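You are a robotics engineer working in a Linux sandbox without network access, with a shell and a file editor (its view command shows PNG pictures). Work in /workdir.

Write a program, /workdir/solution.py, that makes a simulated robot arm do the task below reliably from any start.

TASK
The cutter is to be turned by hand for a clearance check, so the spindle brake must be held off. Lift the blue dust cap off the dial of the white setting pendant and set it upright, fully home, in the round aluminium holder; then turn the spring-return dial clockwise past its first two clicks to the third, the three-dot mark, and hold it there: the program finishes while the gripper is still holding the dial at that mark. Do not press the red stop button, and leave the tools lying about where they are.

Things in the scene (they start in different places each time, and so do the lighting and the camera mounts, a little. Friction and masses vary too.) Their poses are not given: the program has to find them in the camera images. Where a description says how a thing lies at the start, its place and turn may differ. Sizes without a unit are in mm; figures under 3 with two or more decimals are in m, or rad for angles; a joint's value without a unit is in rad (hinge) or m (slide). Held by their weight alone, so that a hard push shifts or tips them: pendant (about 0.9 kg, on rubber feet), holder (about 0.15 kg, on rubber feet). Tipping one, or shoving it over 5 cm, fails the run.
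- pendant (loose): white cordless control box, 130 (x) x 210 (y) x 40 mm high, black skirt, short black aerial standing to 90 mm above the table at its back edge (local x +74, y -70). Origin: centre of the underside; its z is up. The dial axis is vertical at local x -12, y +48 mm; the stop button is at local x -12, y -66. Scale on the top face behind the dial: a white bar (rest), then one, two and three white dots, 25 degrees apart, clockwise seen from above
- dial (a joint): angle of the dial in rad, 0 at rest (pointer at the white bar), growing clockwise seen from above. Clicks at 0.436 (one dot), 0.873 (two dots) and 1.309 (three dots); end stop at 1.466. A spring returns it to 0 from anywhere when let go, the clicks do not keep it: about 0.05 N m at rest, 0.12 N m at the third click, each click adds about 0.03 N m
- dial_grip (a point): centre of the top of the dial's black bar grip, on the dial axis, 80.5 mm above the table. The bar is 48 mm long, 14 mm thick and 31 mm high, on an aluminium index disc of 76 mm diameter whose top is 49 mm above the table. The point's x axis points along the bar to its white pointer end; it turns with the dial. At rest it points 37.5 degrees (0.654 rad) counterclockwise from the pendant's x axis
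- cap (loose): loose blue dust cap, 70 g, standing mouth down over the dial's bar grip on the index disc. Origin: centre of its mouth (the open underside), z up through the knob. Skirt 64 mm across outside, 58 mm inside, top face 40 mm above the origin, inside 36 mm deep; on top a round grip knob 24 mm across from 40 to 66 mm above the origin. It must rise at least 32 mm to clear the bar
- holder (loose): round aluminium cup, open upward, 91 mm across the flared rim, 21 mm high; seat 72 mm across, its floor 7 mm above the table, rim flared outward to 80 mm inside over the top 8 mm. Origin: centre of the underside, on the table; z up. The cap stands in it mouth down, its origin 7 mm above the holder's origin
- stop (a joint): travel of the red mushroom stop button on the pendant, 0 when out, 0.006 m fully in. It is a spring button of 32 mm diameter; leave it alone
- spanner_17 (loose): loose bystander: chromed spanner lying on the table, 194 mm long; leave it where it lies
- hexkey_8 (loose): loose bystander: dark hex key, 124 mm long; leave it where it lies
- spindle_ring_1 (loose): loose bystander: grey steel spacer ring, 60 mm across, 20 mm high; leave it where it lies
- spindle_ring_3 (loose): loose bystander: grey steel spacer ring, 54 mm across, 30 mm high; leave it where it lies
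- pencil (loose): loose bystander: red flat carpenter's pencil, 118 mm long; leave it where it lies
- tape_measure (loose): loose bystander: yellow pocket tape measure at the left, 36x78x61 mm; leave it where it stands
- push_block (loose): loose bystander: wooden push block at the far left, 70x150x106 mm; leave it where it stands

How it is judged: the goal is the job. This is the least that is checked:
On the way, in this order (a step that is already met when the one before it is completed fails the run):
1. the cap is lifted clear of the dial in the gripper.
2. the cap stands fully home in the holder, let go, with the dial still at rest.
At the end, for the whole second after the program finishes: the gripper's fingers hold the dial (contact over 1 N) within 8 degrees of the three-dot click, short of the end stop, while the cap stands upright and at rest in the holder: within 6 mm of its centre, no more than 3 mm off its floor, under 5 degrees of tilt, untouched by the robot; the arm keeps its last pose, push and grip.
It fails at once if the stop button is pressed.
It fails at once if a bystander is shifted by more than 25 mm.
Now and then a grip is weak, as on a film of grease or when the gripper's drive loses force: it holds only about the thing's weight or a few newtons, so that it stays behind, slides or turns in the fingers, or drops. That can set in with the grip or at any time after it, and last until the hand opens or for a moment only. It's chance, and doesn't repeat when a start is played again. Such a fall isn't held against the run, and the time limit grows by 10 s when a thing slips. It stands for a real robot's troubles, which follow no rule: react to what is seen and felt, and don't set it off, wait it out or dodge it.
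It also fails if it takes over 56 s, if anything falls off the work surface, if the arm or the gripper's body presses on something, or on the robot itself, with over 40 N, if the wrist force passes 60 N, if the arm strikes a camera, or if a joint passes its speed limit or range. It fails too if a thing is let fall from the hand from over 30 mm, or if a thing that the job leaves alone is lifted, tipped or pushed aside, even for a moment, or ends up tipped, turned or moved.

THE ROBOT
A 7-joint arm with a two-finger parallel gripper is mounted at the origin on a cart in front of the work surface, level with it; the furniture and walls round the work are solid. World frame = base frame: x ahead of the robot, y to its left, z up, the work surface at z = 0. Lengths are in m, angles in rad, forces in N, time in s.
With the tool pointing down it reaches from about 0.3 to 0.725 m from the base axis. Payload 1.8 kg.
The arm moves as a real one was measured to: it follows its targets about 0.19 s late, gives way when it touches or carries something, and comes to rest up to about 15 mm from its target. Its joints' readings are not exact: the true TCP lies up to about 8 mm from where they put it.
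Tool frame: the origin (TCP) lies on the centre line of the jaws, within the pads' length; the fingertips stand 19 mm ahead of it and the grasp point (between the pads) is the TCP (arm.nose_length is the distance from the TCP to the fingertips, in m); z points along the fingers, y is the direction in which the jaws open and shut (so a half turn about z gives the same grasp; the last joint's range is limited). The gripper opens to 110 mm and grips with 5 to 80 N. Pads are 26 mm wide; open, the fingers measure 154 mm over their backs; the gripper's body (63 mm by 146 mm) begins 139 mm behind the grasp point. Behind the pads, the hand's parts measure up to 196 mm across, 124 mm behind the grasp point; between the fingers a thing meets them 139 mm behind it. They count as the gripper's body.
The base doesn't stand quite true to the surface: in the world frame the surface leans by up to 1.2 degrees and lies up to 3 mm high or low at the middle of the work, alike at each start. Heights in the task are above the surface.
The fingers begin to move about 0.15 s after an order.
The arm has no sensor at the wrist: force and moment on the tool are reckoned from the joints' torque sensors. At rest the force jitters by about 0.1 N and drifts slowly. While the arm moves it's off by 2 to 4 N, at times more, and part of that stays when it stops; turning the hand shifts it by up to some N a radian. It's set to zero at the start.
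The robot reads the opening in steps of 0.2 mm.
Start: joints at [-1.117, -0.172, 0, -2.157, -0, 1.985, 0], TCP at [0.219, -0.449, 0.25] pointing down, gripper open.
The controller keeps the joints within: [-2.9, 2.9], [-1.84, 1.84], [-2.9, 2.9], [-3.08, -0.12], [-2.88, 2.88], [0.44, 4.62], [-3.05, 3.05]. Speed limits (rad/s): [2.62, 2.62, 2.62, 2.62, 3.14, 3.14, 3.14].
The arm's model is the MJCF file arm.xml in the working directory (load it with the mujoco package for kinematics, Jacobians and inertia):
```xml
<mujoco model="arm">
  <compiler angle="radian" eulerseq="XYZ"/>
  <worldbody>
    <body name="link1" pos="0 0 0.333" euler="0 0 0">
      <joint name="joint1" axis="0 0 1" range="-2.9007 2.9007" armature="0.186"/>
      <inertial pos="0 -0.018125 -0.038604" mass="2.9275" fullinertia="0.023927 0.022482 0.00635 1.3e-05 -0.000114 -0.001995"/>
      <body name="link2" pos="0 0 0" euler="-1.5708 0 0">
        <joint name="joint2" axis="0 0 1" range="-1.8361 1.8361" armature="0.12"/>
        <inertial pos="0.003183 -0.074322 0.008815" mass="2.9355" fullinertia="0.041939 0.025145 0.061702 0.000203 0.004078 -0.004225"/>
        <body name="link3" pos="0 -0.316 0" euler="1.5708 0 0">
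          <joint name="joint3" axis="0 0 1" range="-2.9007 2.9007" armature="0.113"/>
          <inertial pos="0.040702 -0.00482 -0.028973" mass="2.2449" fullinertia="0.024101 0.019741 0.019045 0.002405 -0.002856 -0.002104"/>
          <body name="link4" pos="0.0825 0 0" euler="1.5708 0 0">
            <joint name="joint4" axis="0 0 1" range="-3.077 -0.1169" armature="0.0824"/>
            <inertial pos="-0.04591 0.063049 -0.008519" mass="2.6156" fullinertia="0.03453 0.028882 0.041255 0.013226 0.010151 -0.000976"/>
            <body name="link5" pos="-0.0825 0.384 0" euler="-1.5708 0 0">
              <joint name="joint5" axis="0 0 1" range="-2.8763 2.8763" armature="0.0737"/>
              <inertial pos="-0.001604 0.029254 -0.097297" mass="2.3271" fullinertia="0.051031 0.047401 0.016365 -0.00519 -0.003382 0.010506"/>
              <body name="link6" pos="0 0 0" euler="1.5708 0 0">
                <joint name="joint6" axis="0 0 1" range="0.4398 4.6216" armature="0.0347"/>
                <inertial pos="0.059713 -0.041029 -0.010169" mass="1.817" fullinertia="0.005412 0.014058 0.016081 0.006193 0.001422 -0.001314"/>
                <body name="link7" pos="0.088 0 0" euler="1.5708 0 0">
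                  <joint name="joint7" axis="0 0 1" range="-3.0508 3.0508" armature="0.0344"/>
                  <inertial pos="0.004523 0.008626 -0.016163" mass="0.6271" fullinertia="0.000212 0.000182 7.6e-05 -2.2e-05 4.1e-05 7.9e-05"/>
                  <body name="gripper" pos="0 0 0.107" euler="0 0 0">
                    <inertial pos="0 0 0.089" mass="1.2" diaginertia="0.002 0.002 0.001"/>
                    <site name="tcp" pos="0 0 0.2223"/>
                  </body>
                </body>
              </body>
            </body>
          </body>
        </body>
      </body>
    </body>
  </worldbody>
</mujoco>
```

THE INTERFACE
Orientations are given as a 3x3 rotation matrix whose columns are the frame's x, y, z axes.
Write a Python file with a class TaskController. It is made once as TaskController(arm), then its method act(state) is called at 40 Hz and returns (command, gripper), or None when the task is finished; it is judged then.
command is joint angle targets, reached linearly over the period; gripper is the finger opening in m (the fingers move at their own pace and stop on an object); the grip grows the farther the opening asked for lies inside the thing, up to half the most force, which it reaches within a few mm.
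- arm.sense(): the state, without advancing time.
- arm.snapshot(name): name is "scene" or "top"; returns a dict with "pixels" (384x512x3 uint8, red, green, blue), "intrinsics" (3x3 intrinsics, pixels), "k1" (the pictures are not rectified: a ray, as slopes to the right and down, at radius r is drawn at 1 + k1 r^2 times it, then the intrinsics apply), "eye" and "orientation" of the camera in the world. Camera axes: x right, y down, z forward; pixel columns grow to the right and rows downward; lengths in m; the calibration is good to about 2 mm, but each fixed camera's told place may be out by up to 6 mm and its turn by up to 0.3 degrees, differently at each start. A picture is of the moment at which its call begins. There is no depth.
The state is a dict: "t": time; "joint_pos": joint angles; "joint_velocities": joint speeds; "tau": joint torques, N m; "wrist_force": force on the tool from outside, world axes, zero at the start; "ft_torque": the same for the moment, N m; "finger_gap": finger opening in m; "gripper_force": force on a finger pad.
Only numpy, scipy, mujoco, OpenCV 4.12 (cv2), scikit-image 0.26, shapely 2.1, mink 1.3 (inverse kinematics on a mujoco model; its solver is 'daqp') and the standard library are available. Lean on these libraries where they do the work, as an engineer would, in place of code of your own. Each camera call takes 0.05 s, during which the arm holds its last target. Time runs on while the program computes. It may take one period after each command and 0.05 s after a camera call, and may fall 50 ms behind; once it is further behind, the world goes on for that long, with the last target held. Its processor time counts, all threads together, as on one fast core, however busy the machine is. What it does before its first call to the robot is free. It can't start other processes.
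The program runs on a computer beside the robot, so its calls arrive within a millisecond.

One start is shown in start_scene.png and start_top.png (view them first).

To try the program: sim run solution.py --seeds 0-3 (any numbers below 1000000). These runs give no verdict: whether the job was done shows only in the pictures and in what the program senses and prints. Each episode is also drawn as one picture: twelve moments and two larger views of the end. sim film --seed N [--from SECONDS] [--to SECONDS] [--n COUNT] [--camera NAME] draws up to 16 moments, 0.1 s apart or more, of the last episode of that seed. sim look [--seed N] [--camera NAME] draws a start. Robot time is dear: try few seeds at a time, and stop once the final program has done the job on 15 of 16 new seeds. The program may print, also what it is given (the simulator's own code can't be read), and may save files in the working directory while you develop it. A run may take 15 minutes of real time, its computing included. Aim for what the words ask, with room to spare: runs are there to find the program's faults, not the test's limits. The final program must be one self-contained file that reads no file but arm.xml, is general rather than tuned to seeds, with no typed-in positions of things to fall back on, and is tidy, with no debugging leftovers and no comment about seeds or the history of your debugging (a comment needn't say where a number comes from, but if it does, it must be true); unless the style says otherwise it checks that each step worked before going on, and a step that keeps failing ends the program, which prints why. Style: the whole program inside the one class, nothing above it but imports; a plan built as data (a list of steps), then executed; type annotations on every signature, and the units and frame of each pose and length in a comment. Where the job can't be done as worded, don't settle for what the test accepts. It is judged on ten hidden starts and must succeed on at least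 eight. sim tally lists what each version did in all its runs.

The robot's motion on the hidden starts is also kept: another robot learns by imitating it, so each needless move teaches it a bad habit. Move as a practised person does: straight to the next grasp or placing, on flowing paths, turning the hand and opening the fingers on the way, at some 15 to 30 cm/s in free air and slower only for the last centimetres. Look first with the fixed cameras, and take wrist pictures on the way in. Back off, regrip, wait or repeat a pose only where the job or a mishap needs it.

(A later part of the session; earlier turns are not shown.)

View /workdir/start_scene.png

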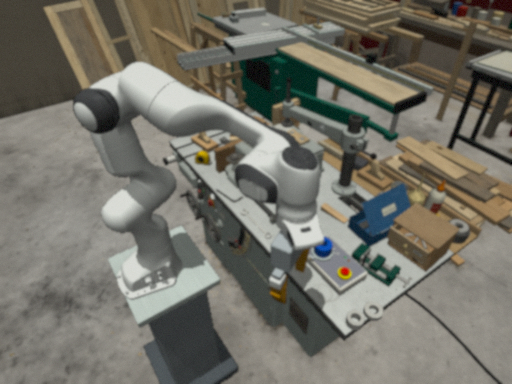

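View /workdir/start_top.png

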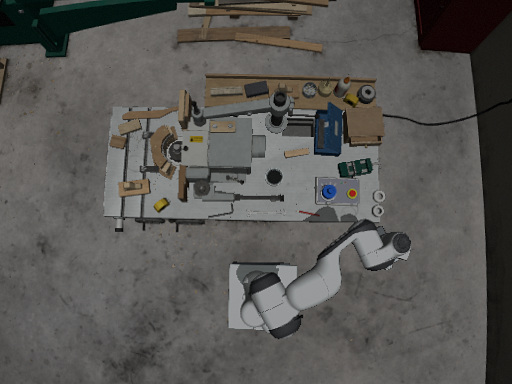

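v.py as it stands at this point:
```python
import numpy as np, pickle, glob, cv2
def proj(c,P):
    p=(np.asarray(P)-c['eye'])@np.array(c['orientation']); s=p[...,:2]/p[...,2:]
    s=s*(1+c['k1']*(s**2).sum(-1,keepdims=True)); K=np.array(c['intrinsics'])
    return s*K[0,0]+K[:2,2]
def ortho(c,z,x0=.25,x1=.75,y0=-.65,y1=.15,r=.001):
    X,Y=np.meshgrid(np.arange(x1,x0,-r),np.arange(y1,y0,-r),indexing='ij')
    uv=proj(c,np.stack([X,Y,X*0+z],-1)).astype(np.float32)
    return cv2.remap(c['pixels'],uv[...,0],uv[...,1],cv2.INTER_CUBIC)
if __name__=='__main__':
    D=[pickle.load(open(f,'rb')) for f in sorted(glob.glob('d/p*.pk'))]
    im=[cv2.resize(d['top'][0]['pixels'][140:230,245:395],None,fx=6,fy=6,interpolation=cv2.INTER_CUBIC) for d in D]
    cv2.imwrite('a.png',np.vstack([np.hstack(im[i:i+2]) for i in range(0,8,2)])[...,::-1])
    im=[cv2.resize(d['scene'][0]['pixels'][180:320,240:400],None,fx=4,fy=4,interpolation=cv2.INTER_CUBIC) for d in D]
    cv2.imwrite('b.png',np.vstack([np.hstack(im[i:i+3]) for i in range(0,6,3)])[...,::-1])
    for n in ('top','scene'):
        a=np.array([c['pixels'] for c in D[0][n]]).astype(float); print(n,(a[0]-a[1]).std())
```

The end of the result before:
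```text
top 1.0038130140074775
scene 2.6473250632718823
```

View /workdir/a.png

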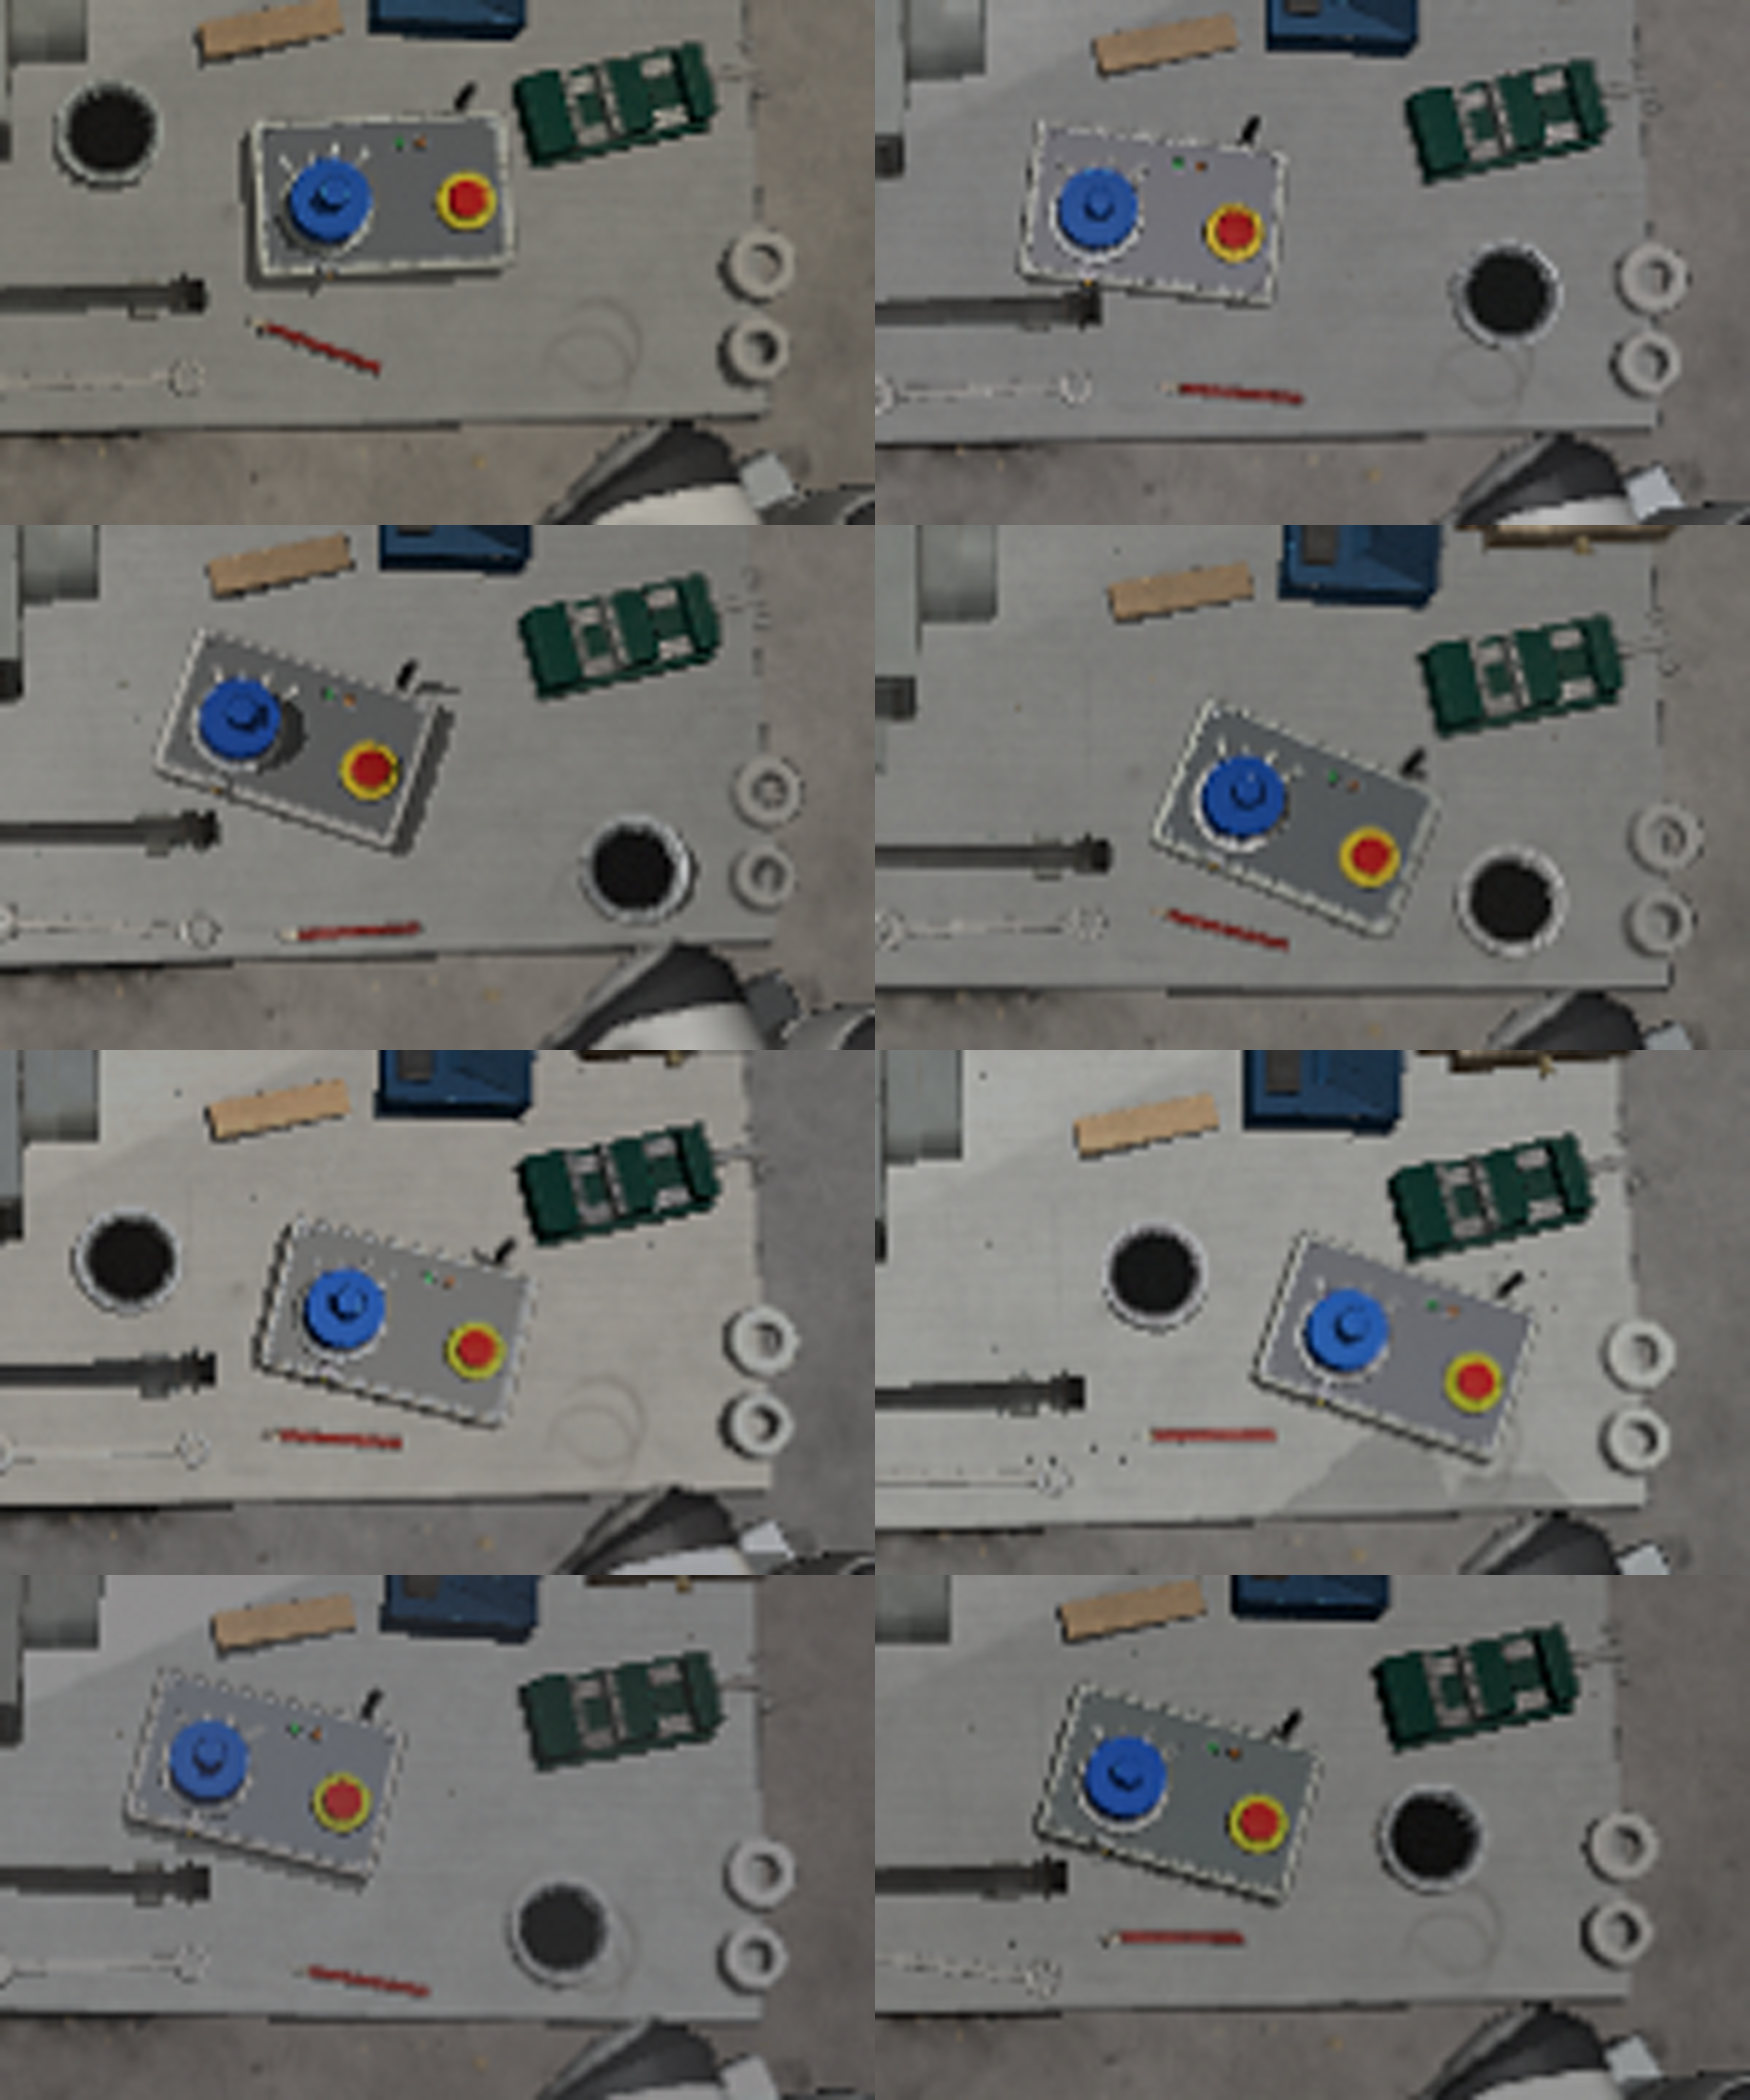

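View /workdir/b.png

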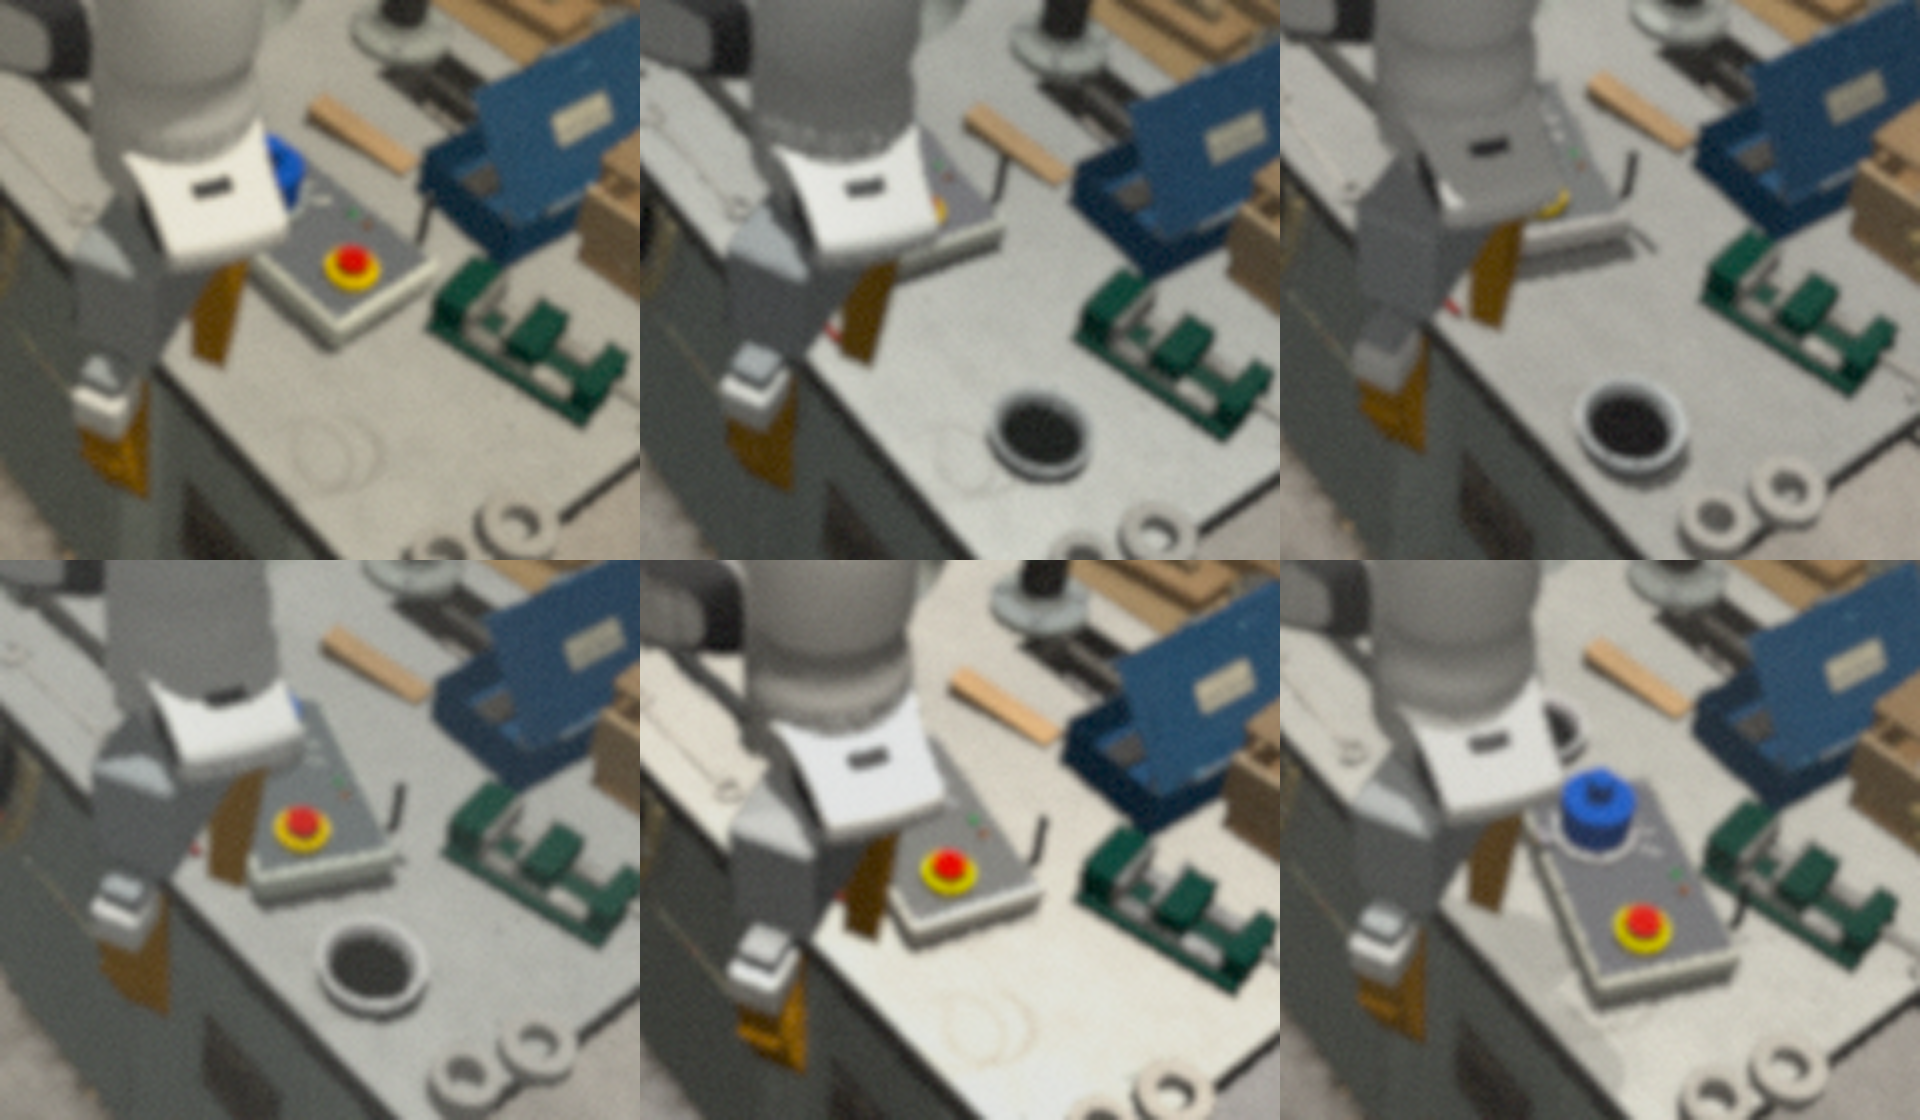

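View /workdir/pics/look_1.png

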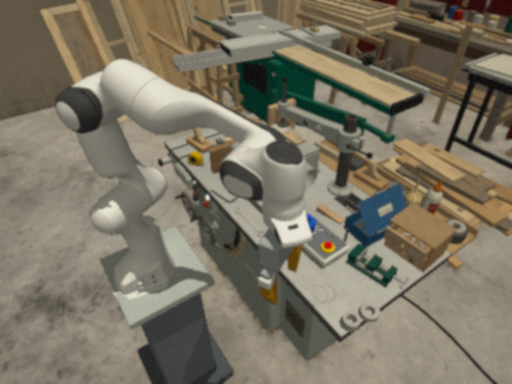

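```bash
cd /workdir; cat > probe2.py <<'E'
import numpy as np, pickle, time, mujoco, mink
from scipy.spatial.transform import Rotation as Ro
class TaskController:
    def __init__(s, arm):
        s.arm=arm; s.m=mujoco.MjModel.from_xml_path('arm.xml'); s.c=mink.Configuration(s.m)
        s.ft=mink.FrameTask('tcp','site',1.,1.); s.pt=mink.PostureTask(s.m,[0,0,.3,0,0,0,0])
        s.pt.set_target(np.zeros(7)); s.g=s.run(); s.log=[]; s.pics=[]
    def ik(s,p):
        c,n=np.cos(p[3]),np.sin(p[3])
        R=np.array([[c,n,0],[n,-c,0],[0,0,-1.]])
        s.ft.set_target(mink.SE3.from_rotation_and_translation(mink.SO3.from_matrix(R),p[:3]))
        for _ in range(3): s.c.integrate_inplace(mink.solve_ik(s.c,[s.ft,s.pt],1.,'daqp',1e-6),1.)
        return s.c.q
    def run(s):
        s.c.update(s.st['joint_pos']); p=np.array([.219,-.449,.25,-1.117]); s.gr=.11
        s.snap()
        for w,T,g in [([.48,-.3,.2,.7],2.,.06),([.48,-.3,.15,.7],.8,.06),([.55,-.12,.15,.7],1.2,.024),([.42,-.45,.15,.7],1.8,.04),([.46,-.3,.15,.3],1.2,.06),([.46,-.3,.15,-.9],1.5,.06),([.48,-.3,.15,-.9],2,.014),([.48,-.3,.17,-.9],2,.11)]:
            w=np.array(w); n=int(T*40); s.gr=g
            for i in range(1,n+1):
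                u=i/n; u=u**3*(10-15*u+6*u*u); yield s.ik(p+(w-p)*u)
            p=w
            for i in range(24): yield s.c.q
            s.snap()
    def snap(s):
        s.pics.append(dict(st=s.arm.sense(),top=s.arm.snapshot('top'),scene=s.arm.snapshot('scene')))
    def act(s, st):
        s.st=st; q=next(s.g,None)
        if q is None:
            pickle.dump((s.log,s.pics),open(f'd/m{time.time_ns()}.pk','wb')); return None
        s.log.append(dict(st,cmd=q.copy(),g=s.gr)); return q,s.gr
E
sim run probe2.py --seeds 0-1
cat > v2.py <<'E'
from v import *
import matplotlib
E
python v2.py
cat > v2.py <<'E'
from v import *
L,P=pickle.load(open(sorted(glob.glob('d/m*.pk'))[0],'rb'))
im=[cv2.resize(d['top']['pixels'][120:270,255:415],None,fx=4,fy=4,interpolation=cv2.INTER_CUBIC) for d in P]
cv2.imwrite('a.png',np.vstack([np.hstack(im[i:i+3]) for i in range(0,9,3)])[...,::-1])
im=[cv2.resize(d['scene']['pixels'][150:310,240:400],None,fx=4,fy=4,interpolation=cv2.INTER_CUBIC) for d in P]
cv2.imwrite('b.png',np.vstack([np.hstack(im[i:i+3]) for i in range(0,9,3)])[...,::-1])
E
python v2.py
```

View /workdir/a.png

View /workdir/b.png

```text
seed 0: ran (19.5 s)
  peaks (forces smoothed over 0.04 s; joint_speed as a share of its limit): {'wrist_N': 1.59, 'joint_speed': 0.46}
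seed 1: ran (19.5 s)
  peaks (forces smoothed over 0.04 s; joint_speed as a share of its limit): {'wrist_N': 1.59, 'joint_speed': 0.46}
seed 0 drawn, picture: /workdir/pics/film_10_0.png
seed 1 drawn, picture: /workdir/pics/film_10_1.png
2 run
Traceback (most recent call last):
  File "/workdir/v2.py", line 2, in <module>
    import matplotlib
ModuleNotFoundError: No module named 'matplotlib'
```

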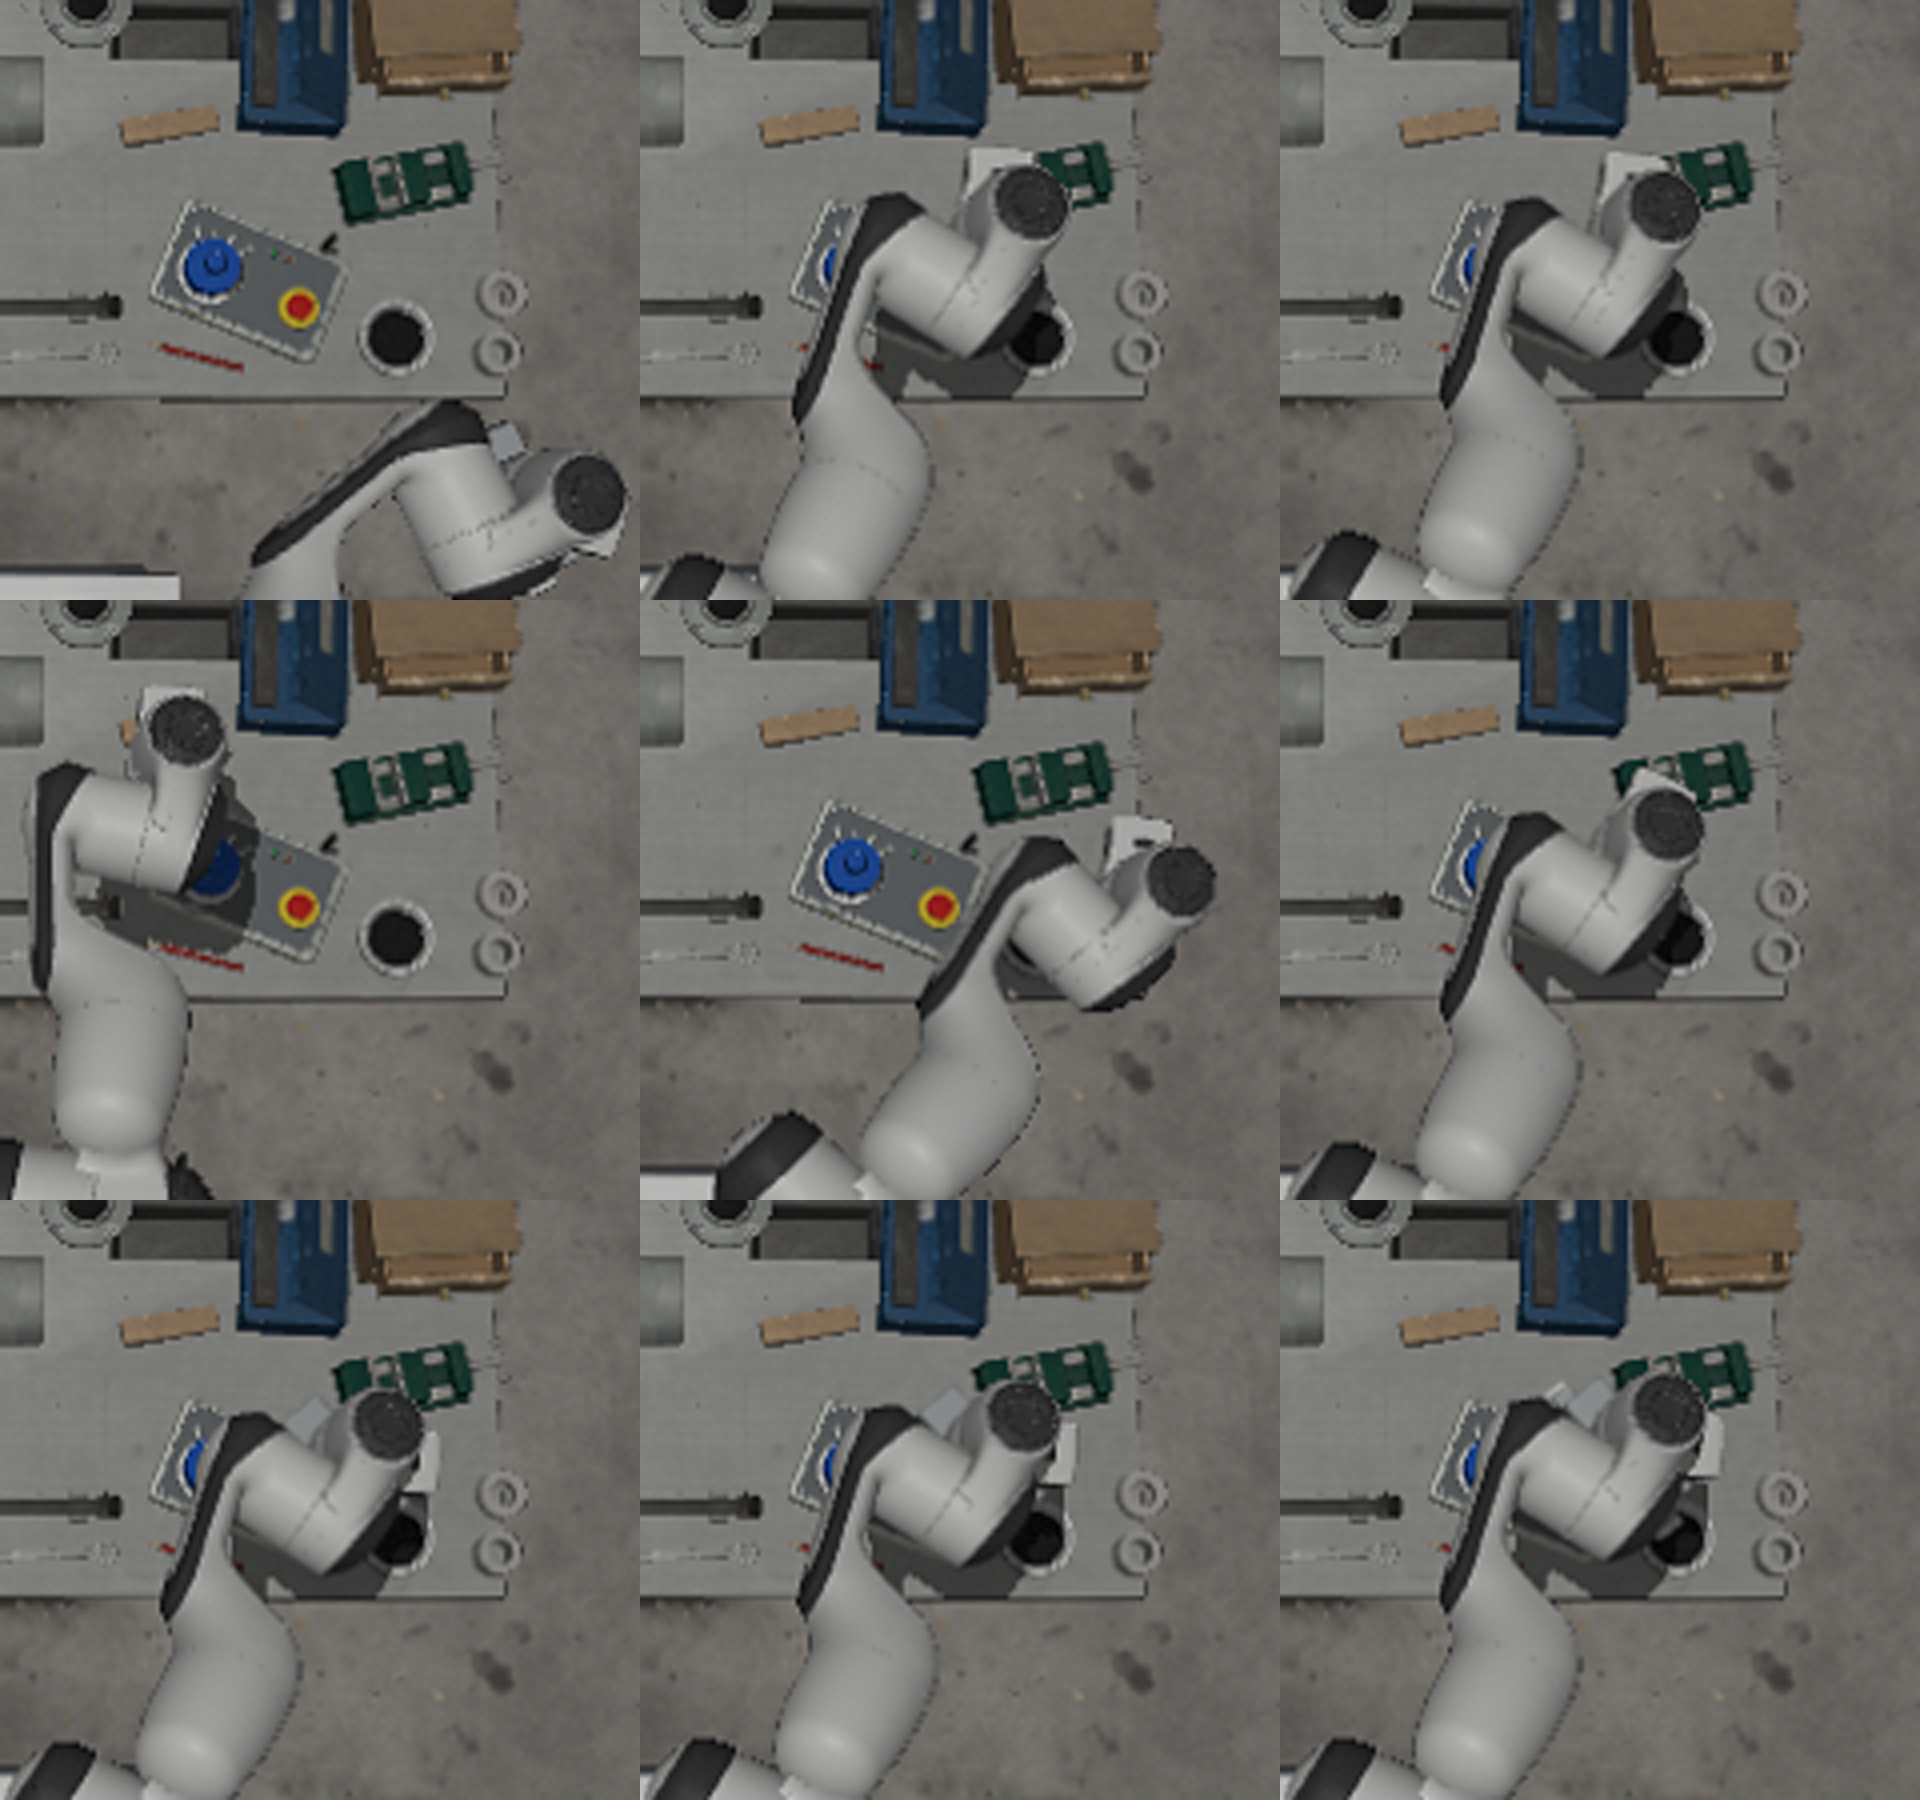

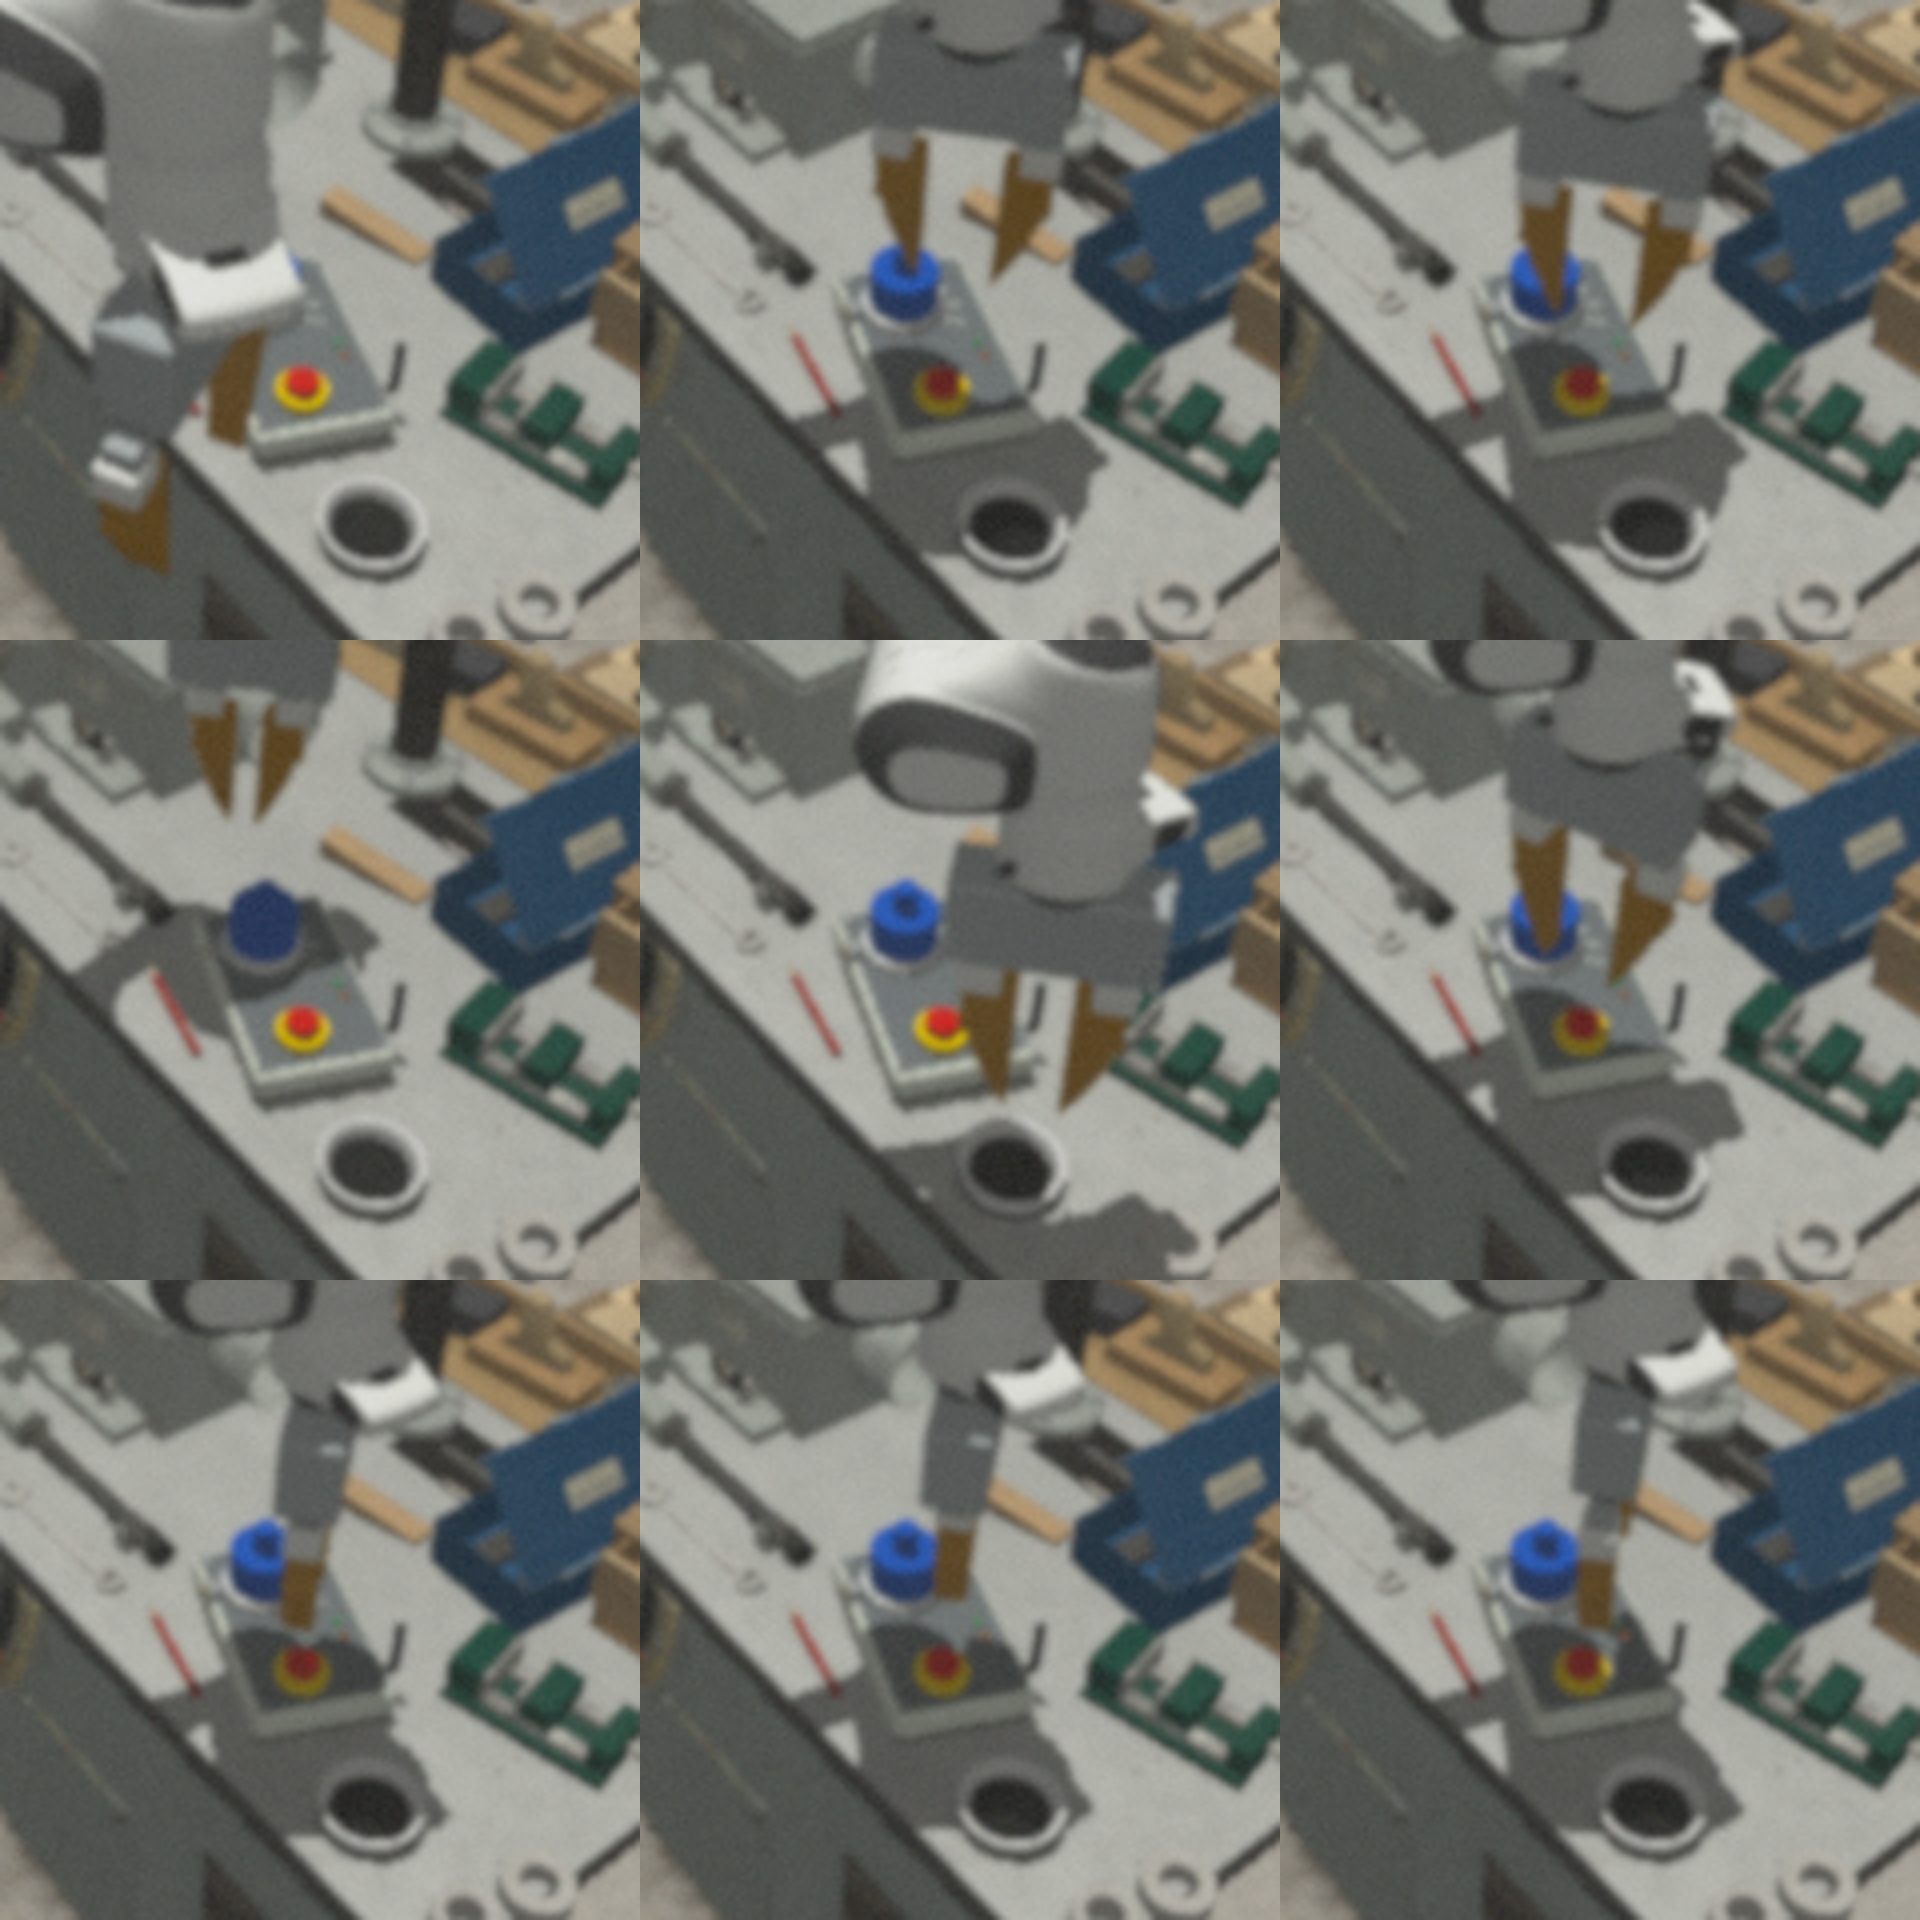

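```bash
cd /workdir; cat >> v.py <<'E'
import mujoco
M=mujoco.MjModel.from_xml_path('arm.xml'); Dd=mujoco.MjData(M)
def fk(q):
    Dd.qpos[:]=q; mujoco.mj_kinematics(M,Dd); mujoco.mj_comPos(M,Dd)
    return Dd.site_xpos[0].copy(), Dd.site_xmat[0].reshape(3,3).copy()
def jac(q):
    fk(q); J=np.zeros((6,7)); mujoco.mj_jacSite(M,Dd,J[:3],J[3:],0); return J
def plot(t,rows,fn='a.png',W=1700,H=210):
    im=np.full((H*len(rows),W,3),255,np.uint8); C=[(0,0,220),(0,150,0),(220,0,0),(0,160,220),(180,0,180),(160,160,0),(0,0,0)]
    X=lambda t_:60+(t_-t[0])/(t[-1]-t[0])*(W-70)
    for i,(n,y) in enumerate(rows):
        y=np.array(y).reshape(len(t),-1); lo,hi=y.min(),y.max()+1e-9
        Y=lambda v:H*(i+1)-12-(v-lo)/(hi-lo)*(H-30)
        for s in range(int(t[0])+1,int(t[-1])+1):
            cv2.line(im,(int(X(s)),H*i),(int(X(s)),H*i+H),(225,)*3); cv2.putText(im,str(s),(int(X(s)),H*i+H-2),0,.4,(0,0,0))
        for v in list(np.linspace(lo,hi,5))+([0] if lo<0<hi else []):
            cv2.line(im,(60,int(Y(v))),(W,int(Y(v))),(225 if v else 150,)*3); cv2.putText(im,'%.3g'%v,(0,int(Y(v))),0,.45,(0,0,0))
        for k in range(y.shape[1]): cv2.polylines(im,[np.c_[X(t),Y(y[:,k])].astype(np.int32)],False,C[k],1,cv2.LINE_AA)
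        cv2.putText(im,n,(70,H*i+14),0,.55,(0,0,0))
    cv2.imwrite(fn,im)
E
cat > v3.py <<'E'
from v import *
np.set_printoptions(precision=4,suppress=True,linewidth=160)
for f in sorted(glob.glob('d/m*.pk')):
  L,P=pickle.load(open(f,'rb'))
  A={k:np.array([l[k] for l in L]) for k in L[0]}
  t=A['t']; q=A['joint_pos']; c=A['cmd']; v=A['joint_velocities']
  p=np.array([fk(x)[0] for x in q]); pc=np.array([fk(x)[0] for x in c])
  for i in list(np.where(np.diff(t)>.05)[0])+[-1]: print(round(t[i],2),(c-q)[i],(pc-p)[i]*1e3)
  for j in range(7):
    m=abs(v[:,j])>.02
    if m.sum()<10: continue
    X=np.c_[v[:,j],np.sign(v[:,j]),np.ones(len(t)),np.gradient(v[:,j],t)][m]
    w=np.linalg.lstsq(X,(c-q)[m,j],rcond=None)[0]; print(j,w,((c-q)[m,j]-X@w).std())
plot(t,[('pc-p',(pc-p)*1e3),('c-q',np.clip(c-q,-.04,.04)),('v',np.clip(v,-.3,.3)),('F',A['wrist_force']),('T',A['ft_torque']),('gap',np.c_[A['finger_gap'],A['g']])])
E
python v3.py
```

View /workdir/a.png

```text
0.0 [ 0.     -0.0038 -0.     -0.0021 -0.      0.0006 -0.    ] [-0.1634  0.3401  0.9459]
2.7 [ 0.0081  0.0087 -0.011   0.0157 -0.      0.0041 -0.0179] [ 5.1773 -5.2397  2.7123]
4.2 [ 0.0082 -0.0111 -0.011  -0.0115 -0.      0.0188 -0.0176] [ 1.2664 -2.9456  2.7665]
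6.1 [ 0.0055 -0.0151 -0.0064 -0.0107 -0.      0.0152  0.0135] [ 2.3814 -1.1605  5.0205]
8.6 [-0.007   0.0098  0.0056  0.0248 -0.     -0.0232 -0.0162] [ 0.9686 -2.0785  3.1727]
10.5 [ 0.004  -0.0267 -0.0061 -0.0277 -0.      0.0225  0.0146] [-1.7744 -0.3384  4.3391]
12.7 [ 0.004  -0.0267 -0.006  -0.0276 -0.      0.0224  0.0147] [-1.6824 -0.2816  4.3935]
15.4 [ 0.0095  0.0099 -0.006   0.0161 -0.      0.0046  0.0178] [ 7.4004 -2.4319  2.0029]
18.08 [ 0.0094 -0.0134 -0.006   0.0066 -0.     -0.0235  0.0178] [-1.0096  2.7956  8.5321]
0 [ 0.1806  0.0137 -0.0006  0.0215] 0.003813167829530601
1 [ 0.2435  0.0185 -0.0133  0.0299] 0.008674517515601653
2 [ 0.6452 -0.0145 -0.0012  0.0159] 0.004562877597798582
3 [ 0.2894  0.0151 -0.002   0.0259] 0.008916397432751506
5 [ 0.1667  0.023  -0.0028  0.0218] 0.007474801711264895
6 [ 0.2154  0.0167 -0.002   0.0177] 0.007360018670681919
0.0 [ 0.     -0.0038 -0.     -0.0021 -0.      0.0005 -0.    ] [-0.1636  0.3411  0.9477]
2.7 [ 0.0081  0.0087 -0.011   0.0157 -0.      0.0041 -0.0179] [ 5.1833 -5.2356  2.7149]
4.2 [ 0.0082 -0.0111 -0.011  -0.0115 -0.      0.0188 -0.0176] [ 1.2624 -2.9487  2.7636]
6.1 [ 0.0055 -0.0151 -0.0064 -0.0107 -0.      0.0152  0.0135] [ 2.3799 -1.1655  5.0203]
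8.6 [-0.007   0.0098  0.0056  0.0248 -0.     -0.0232 -0.0162] [ 0.9696 -2.0746  3.1701]
10.5 [ 0.004  -0.0267 -0.0061 -0.0277 -0.      0.0225  0.0146] [-1.7761 -0.3355  4.3378]
12.7 [ 0.004  -0.0267 -0.006  -0.0276 -0.      0.0224  0.0147] [-1.6838 -0.2805  4.3924]
15.4 [ 0.0095  0.0099 -0.006   0.0161 -0.      0.0045  0.0178] [ 7.3979 -2.4321  1.9996]
18.08 [ 0.0094 -0.0134 -0.006   0.0066 -0.     -0.0235  0.0178] [-1.0105  2.7948  8.5326]
0 [ 0.1807  0.0136 -0.0006  0.0215] 0.0038440966263578553
1 [ 0.2447  0.0182 -0.0133  0.0299] 0.00874202794493407
2 [-0.0197  0.0007 -0.0017  0.016 ] 0.004487331507346108
3 [ 0.2889  0.0151 -0.0022  0.026 ] 0.008896202075494441
5 [ 0.167   0.0229 -0.0029  0.022 ] 0.007476129744040332
6 [ 0.2154  0.0167 -0.002   0.0177] 0.007376775143345929
```

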